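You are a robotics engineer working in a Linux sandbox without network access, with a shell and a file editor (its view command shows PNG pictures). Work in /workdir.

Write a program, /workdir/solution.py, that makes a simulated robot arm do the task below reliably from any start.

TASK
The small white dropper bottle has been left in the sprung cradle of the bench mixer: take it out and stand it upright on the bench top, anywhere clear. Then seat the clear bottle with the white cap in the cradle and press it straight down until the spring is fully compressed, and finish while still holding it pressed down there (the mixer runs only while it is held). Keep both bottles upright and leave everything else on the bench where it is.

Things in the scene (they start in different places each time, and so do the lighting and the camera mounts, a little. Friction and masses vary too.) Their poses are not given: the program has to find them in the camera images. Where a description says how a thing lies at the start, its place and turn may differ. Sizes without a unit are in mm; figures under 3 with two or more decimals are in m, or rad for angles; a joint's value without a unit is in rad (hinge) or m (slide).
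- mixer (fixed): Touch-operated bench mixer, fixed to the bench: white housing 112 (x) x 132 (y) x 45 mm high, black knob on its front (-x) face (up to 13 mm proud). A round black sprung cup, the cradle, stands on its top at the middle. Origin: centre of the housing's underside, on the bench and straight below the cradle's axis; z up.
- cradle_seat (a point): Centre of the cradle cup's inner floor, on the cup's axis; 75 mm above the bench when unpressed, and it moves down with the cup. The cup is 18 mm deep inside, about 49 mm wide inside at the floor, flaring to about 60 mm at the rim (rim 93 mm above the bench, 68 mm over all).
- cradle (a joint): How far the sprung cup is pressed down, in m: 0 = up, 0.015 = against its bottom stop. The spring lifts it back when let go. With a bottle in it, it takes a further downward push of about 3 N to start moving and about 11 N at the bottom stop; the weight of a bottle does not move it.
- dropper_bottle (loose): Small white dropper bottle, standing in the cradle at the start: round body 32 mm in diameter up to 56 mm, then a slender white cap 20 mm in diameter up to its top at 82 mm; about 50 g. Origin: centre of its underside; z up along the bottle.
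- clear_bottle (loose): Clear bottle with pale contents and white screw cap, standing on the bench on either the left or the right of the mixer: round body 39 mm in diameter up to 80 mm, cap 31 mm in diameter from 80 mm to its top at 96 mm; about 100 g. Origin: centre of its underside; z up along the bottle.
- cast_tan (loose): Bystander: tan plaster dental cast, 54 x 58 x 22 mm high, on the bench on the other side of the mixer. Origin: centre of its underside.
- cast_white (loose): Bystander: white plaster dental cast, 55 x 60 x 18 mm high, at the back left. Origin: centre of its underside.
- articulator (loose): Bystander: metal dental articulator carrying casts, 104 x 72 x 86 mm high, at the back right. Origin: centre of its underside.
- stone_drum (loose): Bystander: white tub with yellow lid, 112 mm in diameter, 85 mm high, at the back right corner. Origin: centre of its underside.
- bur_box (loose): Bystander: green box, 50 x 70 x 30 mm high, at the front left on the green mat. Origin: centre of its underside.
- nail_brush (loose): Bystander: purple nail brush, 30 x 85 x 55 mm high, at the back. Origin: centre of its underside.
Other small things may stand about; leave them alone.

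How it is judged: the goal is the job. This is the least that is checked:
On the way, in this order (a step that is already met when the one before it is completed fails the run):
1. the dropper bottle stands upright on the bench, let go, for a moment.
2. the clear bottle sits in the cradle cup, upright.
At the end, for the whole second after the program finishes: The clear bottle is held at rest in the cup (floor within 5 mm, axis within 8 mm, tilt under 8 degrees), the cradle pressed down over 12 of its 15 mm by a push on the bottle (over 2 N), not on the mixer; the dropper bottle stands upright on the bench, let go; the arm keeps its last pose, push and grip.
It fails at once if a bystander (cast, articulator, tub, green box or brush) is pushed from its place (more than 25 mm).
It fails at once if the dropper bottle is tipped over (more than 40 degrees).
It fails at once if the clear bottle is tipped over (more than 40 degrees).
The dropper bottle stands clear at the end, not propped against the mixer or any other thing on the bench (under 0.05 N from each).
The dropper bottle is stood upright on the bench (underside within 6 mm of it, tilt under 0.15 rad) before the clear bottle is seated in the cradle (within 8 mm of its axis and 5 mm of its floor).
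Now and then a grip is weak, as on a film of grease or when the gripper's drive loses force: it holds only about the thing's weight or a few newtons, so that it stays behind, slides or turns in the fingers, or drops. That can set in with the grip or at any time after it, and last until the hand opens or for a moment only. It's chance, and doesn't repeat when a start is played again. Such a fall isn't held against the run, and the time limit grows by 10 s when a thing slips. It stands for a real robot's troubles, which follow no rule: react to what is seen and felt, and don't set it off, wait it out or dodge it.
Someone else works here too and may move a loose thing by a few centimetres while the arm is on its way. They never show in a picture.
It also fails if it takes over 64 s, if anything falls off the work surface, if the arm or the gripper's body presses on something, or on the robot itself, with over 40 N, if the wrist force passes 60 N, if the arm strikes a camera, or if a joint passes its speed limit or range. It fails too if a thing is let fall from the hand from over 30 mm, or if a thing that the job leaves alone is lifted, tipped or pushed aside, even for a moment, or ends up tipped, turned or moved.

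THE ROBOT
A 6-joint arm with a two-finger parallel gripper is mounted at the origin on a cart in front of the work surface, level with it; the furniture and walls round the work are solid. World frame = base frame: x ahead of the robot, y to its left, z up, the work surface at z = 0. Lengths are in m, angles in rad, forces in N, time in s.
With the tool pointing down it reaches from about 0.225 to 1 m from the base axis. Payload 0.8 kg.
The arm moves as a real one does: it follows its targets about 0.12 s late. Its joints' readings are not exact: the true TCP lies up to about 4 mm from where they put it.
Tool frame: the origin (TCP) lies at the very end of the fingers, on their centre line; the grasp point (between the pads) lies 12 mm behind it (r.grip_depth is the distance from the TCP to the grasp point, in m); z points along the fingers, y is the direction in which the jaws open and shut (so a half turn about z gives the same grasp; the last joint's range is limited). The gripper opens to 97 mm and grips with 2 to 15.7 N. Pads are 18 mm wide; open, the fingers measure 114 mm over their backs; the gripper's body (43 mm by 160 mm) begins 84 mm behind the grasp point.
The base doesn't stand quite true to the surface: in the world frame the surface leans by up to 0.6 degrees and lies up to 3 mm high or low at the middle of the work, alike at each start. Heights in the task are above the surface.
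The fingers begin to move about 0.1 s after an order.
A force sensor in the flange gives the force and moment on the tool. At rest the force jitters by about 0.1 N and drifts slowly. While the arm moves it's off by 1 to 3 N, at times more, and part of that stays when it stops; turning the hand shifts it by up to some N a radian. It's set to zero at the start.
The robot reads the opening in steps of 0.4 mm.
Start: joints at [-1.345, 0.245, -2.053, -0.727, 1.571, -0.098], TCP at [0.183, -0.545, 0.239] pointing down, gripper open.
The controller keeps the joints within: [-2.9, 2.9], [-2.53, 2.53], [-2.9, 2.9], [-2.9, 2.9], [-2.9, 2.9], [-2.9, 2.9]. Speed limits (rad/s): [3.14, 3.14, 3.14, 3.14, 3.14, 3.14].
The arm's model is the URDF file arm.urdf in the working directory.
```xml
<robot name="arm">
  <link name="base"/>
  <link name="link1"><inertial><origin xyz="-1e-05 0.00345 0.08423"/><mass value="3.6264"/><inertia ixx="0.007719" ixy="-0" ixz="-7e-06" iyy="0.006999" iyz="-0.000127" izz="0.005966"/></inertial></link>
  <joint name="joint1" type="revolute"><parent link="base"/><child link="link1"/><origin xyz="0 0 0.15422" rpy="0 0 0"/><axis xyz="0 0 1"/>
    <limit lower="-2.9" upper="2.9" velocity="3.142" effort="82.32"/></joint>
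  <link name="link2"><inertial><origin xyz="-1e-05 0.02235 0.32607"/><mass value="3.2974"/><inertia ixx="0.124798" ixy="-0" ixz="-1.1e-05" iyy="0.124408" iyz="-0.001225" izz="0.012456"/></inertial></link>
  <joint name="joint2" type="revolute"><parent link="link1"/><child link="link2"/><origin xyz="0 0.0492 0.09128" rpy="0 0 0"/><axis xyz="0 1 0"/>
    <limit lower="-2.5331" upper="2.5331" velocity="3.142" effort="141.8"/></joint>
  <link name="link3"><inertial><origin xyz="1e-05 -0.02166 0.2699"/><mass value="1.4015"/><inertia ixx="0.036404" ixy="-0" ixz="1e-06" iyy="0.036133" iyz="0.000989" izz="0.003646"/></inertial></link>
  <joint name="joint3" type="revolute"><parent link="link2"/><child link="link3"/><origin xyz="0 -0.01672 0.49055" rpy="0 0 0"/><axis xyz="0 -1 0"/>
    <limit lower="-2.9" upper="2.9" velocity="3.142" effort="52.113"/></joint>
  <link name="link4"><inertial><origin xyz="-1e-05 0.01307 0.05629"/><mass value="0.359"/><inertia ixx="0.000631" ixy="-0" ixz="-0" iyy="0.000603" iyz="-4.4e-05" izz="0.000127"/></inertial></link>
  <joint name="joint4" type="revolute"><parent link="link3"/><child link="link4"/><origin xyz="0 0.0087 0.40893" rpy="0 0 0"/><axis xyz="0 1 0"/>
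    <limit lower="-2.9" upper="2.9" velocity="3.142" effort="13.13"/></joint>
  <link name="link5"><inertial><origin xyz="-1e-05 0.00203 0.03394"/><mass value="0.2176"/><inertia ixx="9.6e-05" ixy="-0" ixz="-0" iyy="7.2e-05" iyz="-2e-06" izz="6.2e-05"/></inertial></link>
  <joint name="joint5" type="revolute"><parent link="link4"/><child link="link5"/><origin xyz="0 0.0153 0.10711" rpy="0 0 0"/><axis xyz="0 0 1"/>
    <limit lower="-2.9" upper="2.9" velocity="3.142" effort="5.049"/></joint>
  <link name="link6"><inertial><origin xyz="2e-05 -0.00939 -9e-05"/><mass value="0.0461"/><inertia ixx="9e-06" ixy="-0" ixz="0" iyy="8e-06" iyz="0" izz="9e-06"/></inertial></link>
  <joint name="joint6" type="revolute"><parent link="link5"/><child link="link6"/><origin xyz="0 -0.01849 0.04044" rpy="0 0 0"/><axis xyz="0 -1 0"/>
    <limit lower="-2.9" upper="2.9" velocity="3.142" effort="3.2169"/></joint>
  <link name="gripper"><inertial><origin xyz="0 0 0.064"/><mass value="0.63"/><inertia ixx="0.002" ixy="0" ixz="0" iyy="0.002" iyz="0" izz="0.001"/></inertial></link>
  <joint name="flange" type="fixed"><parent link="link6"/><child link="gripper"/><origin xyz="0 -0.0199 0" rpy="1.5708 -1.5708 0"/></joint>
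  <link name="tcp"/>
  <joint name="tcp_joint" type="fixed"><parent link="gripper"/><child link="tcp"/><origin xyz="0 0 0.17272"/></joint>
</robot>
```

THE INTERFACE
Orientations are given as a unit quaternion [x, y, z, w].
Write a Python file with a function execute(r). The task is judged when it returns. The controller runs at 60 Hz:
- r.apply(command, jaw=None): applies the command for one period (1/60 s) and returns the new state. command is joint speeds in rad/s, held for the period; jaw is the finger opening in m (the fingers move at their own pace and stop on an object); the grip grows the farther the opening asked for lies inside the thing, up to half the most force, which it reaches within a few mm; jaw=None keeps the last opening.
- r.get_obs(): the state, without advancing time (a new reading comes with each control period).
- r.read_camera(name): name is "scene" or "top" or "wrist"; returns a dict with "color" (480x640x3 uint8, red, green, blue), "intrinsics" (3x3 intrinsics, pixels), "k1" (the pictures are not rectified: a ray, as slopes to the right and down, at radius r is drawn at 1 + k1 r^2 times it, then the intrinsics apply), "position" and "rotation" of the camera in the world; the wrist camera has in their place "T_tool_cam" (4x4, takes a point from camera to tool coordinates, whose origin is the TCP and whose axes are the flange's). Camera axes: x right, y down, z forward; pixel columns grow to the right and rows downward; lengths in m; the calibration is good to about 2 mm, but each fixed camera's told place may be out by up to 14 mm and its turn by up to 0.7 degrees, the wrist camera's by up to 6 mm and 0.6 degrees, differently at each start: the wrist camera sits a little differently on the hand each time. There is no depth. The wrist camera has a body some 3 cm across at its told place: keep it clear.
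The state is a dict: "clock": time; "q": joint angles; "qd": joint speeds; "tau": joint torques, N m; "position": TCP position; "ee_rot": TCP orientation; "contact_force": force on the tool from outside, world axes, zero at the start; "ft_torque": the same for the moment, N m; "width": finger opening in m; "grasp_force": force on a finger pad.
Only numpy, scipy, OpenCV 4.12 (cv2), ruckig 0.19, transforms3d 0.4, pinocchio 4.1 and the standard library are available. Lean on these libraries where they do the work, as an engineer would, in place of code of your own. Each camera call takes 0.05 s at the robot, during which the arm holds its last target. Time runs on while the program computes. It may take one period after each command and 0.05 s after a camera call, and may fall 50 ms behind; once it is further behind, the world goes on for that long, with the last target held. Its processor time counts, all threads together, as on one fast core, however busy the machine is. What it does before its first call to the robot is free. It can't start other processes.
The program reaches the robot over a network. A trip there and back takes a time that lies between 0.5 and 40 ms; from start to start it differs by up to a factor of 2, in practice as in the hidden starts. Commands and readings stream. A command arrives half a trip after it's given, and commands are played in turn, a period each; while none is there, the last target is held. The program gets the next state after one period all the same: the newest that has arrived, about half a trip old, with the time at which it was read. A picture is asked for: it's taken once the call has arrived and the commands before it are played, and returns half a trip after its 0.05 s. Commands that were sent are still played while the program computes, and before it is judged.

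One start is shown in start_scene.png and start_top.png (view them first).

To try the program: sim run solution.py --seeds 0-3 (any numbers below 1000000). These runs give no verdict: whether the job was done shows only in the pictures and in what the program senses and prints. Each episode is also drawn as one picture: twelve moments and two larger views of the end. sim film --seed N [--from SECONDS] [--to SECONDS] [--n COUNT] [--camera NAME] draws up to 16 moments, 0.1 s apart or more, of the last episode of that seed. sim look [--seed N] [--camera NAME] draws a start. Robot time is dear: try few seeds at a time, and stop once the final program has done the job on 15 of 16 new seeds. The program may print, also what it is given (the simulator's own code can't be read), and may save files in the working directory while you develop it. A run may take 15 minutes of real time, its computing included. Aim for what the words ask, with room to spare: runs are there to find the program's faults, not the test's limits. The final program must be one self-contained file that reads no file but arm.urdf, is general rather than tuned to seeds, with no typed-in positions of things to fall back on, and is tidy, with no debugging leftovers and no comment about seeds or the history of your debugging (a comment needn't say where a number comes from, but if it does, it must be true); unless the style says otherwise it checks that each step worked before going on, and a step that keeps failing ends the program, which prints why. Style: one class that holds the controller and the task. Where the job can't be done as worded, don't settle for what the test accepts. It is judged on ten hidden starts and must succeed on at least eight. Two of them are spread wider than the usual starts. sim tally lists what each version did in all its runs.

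View /workdir/start_scene.png

View /workdir/start_top.png

```bash
cd /workdir; ls -la; sim --help; sim run --help; sim look --help; sim film --help; nproc; python -V
```

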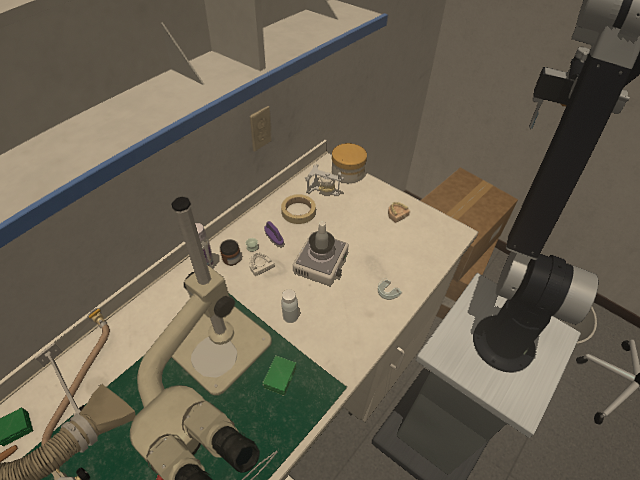

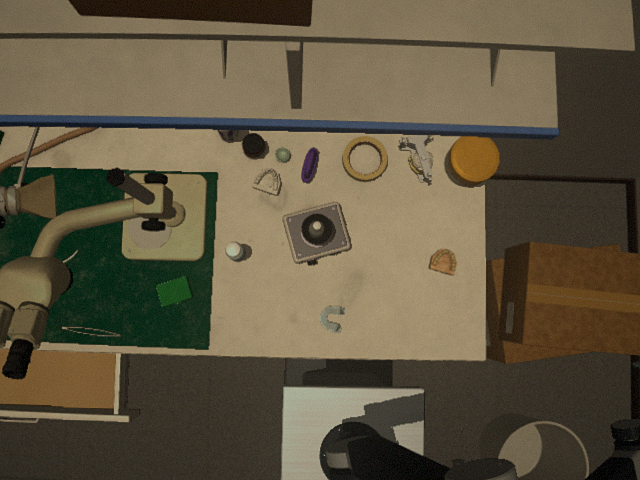

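```text
total 928
drwxr-xr-x  3 agent agent   4096 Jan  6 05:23 .
drwxr-xr-x 23 root  root    4096 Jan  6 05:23 ..
-rw-r--r--  1 agent agent   3025 Jan  1  1970 arm.urdf
drwxr-xr-x  2 agent agent   4096 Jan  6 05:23 pics
-rw-r--r--  1 agent agent 401708 Jan  1  1970 start_scene.png
-rw-r--r--  1 agent agent 525947 Jan  1  1970 start_top.png
usage: sim [-h] {run,look,film,tally} ...

positional arguments:
  {run,look,film,tally}

options:
  -h, --help            show this help message and exit
usage: sim run [-h] [--seeds SEEDS] [--film] program

positional arguments:
  program

options:
  -h, --help     show this help message and exit
  --seeds SEEDS
  --film
usage: sim look [-h] [--seed SEED] [--camera CAMERA]

options:
  -h, --help       show this help message and exit
  --seed SEED
  --camera CAMERA
usage: sim film [-h] [--seed SEED] [--from START] [--to STOP] [--n N]
                [--camera CAMERA]

options:
  -h, --help       show this help message and exit
  --seed SEED
  --from START
  --to STOP
  --n N
  --camera CAMERA
4
Python 3.13.15
```

```bash
cd /workdir; ls pics; for s in 0 1 2 3 4 5; do sim look --seed $s --camera top; done; sim look --seed 0 --camera wrist; sim look --seed 0; ls pics; cat arm.urdf | head -5
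```

```text
picture: /workdir/pics/look_1.png
picture: /workdir/pics/look_2.png
picture: /workdir/pics/look_3.png
picture: /workdir/pics/look_4.png
picture: /workdir/pics/look_5.png
picture: /workdir/pics/look_6.png
picture: /workdir/pics/look_7.png
picture: /workdir/pics/look_8.png
look_1.png
look_2.png
look_3.png
look_4.png
look_5.png
look_6.png
look_7.png
look_8.png
<robot name="arm">
  <link name="base"/>
  <link name="link1"><inertial><origin xyz="-1e-05 0.00345 0.08423"/><mass value="3.6264"/><inertia ixx="0.007719" ixy="-0" ixz="-7e-06" iyy="0.006999" iyz="-0.000127" izz="0.005966"/></inertial></link>
  <joint name="joint1" type="revolute"><parent link="base"/><child link="link1"/><origin xyz="0 0 0.15422" rpy="0 0 0"/><axis xyz="0 0 1"/>
    <limit lower="-2.9" upper="2.9" velocity="3.142" effort="82.32"/></joint>
```

```bash
cd /workdir; python -c "
import cv2,numpy as np
im=[cv2.imread(f'pics/look_{i}.png') for i in range(1,9)]
print([i.shape for i in im])
cv2.imwrite('m.png',np.vstack([np.hstack(im[0:3]),np.hstack(im[3:6])]))
"
```

View /workdir/m.png

View /workdir/pics/look_7.png

View /workdir/pics/look_8.png

```text
[(480, 640, 3), (480, 640, 3), (480, 640, 3), (480, 640, 3), (480, 640, 3), (480, 640, 3), (480, 640, 3), (480, 640, 3)]
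```

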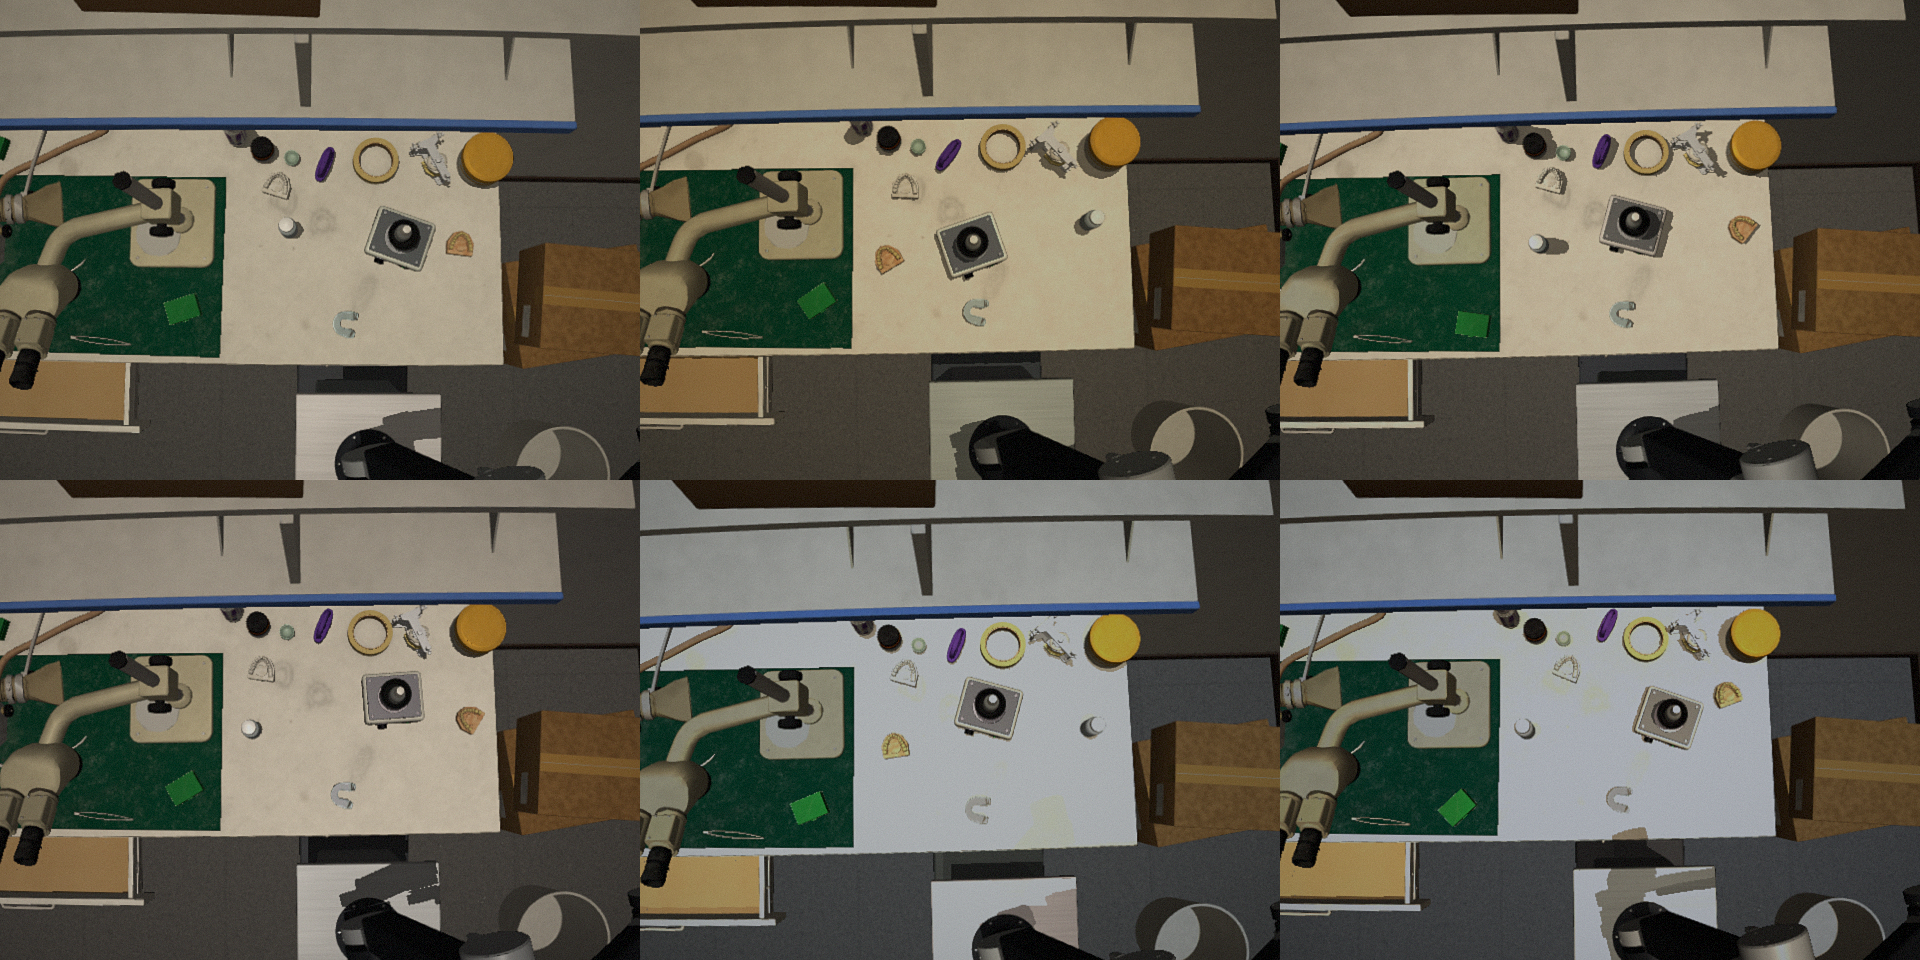

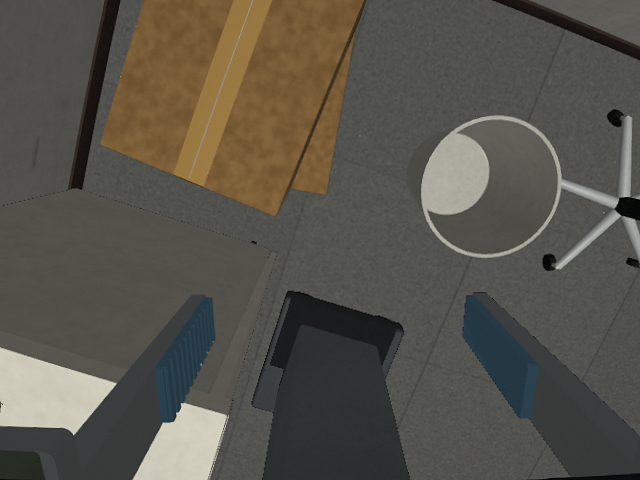

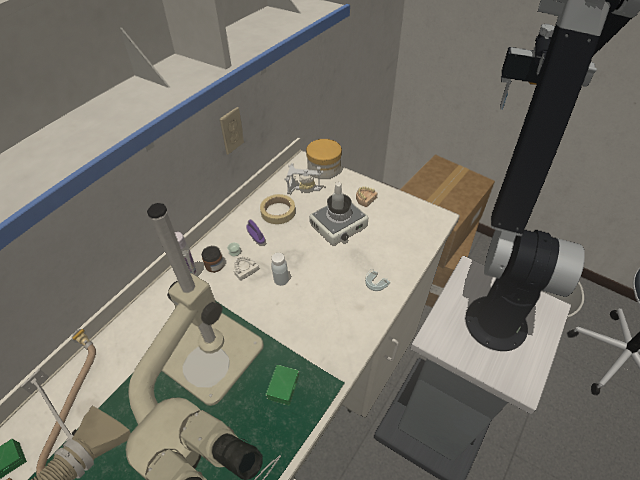

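```bash
cd /workdir; mkdir -p d; cat > probe0.py <<'E'
import numpy as np, pickle, time, os
def execute(r):
    np.set_printoptions(precision=4, suppress=True)
    o=r.get_obs(); print(o, r.grip_depth, [a for a in dir(r) if not a.startswith('_')])
    D={}
    for n in ['top','scene','wrist']:
        c=r.read_camera(n); D[n]=c
        print(n,{k:v for k,v in c.items() if k!='color'}, r.get_obs()['clock'])
    pickle.dump(D,open('d/p0.pkl','wb'))
    print(os.getcwd())
E
sim run probe0.py --seeds 0; ls d
```

```text
seed 0: ran (1.46 s)
  peaks (forces smoothed over 0.04 s; joint_speed as a share of its limit): {'wrist_N': 0.01, 'joint_speed': 0.0}
  printed:
    {'clock': 0.0, 'q': array([-1.3454,  0.2458, -2.0532, -0.7262,  1.5708, -0.0984]), 'qd': array([ 0.0004, -0.0001, -0.0008, -0.0007, -0.0006,  0.0002]), 'tau': array([  0.1324, -18.4208,  10.0516,  -1.5011,   0.0018,   0.0034]), 'position': array([ 0.1828, -0.5446,  0.2377]), 'ee_rot': array([ 0.8118, -0.5839, -0.0008, -0.0007]), 'contact_force': array([0., 0., 0.]), 'ft_torque': array([-0.    , -0.0006,  0.0004]), 'grasp_force': 0.0, 'width': 0.096387} 0.0115 ['Unreachable', 'apply', 'get_obs', 'grip_depth', 'read_camera']
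    top {'intrinsics': array([[616.976 ,   0.    , 319.574 ],
           [  0.    , 616.976 , 233.1826],
           [  0.    ,   0.    ,   1.    ]]), 'k1': -0.09272873254159623, 'position': array([0.3516, 0.1187, 1.3806]), 'rotation': array([-0.705 ,  0.7069, -0.0429,  0.0385])} 0.05
    scene {'intrinsics': array([[429.7283,   0.    , 314.5594],
           [  0.    , 429.7283, 243.6839],
           [  0.    ,   0.    ,   1.    ]]), 'k1': -0.1036664679406512, 'position': array([0.0617, 0.6635, 0.9039]), 'rotation': array([-0.2712,  0.8987, -0.3287,  0.1036])} 0.1083
    wrist {'intrinsics': array([[424.0151,   0.    , 323.136 ],
           [  0.    , 424.0151, 237.1707],
           [  0.    ,   0.    ,   1.    ]]), 'k1': -0.053832291493436206, 'T_tool_cam': array([[ 0.0013, -0.9697, -0.2441,  0.0651],
           [ 1.    ,  0.0013,  0.0002, -0.0045],
           [ 0.0001, -0.2441,  0.9697, -0.1531],
           [ 0.    ,  0.    ,  0.    ,  1.    ]])} 0.1583
    /workdir
1 run
p0.pkl
```

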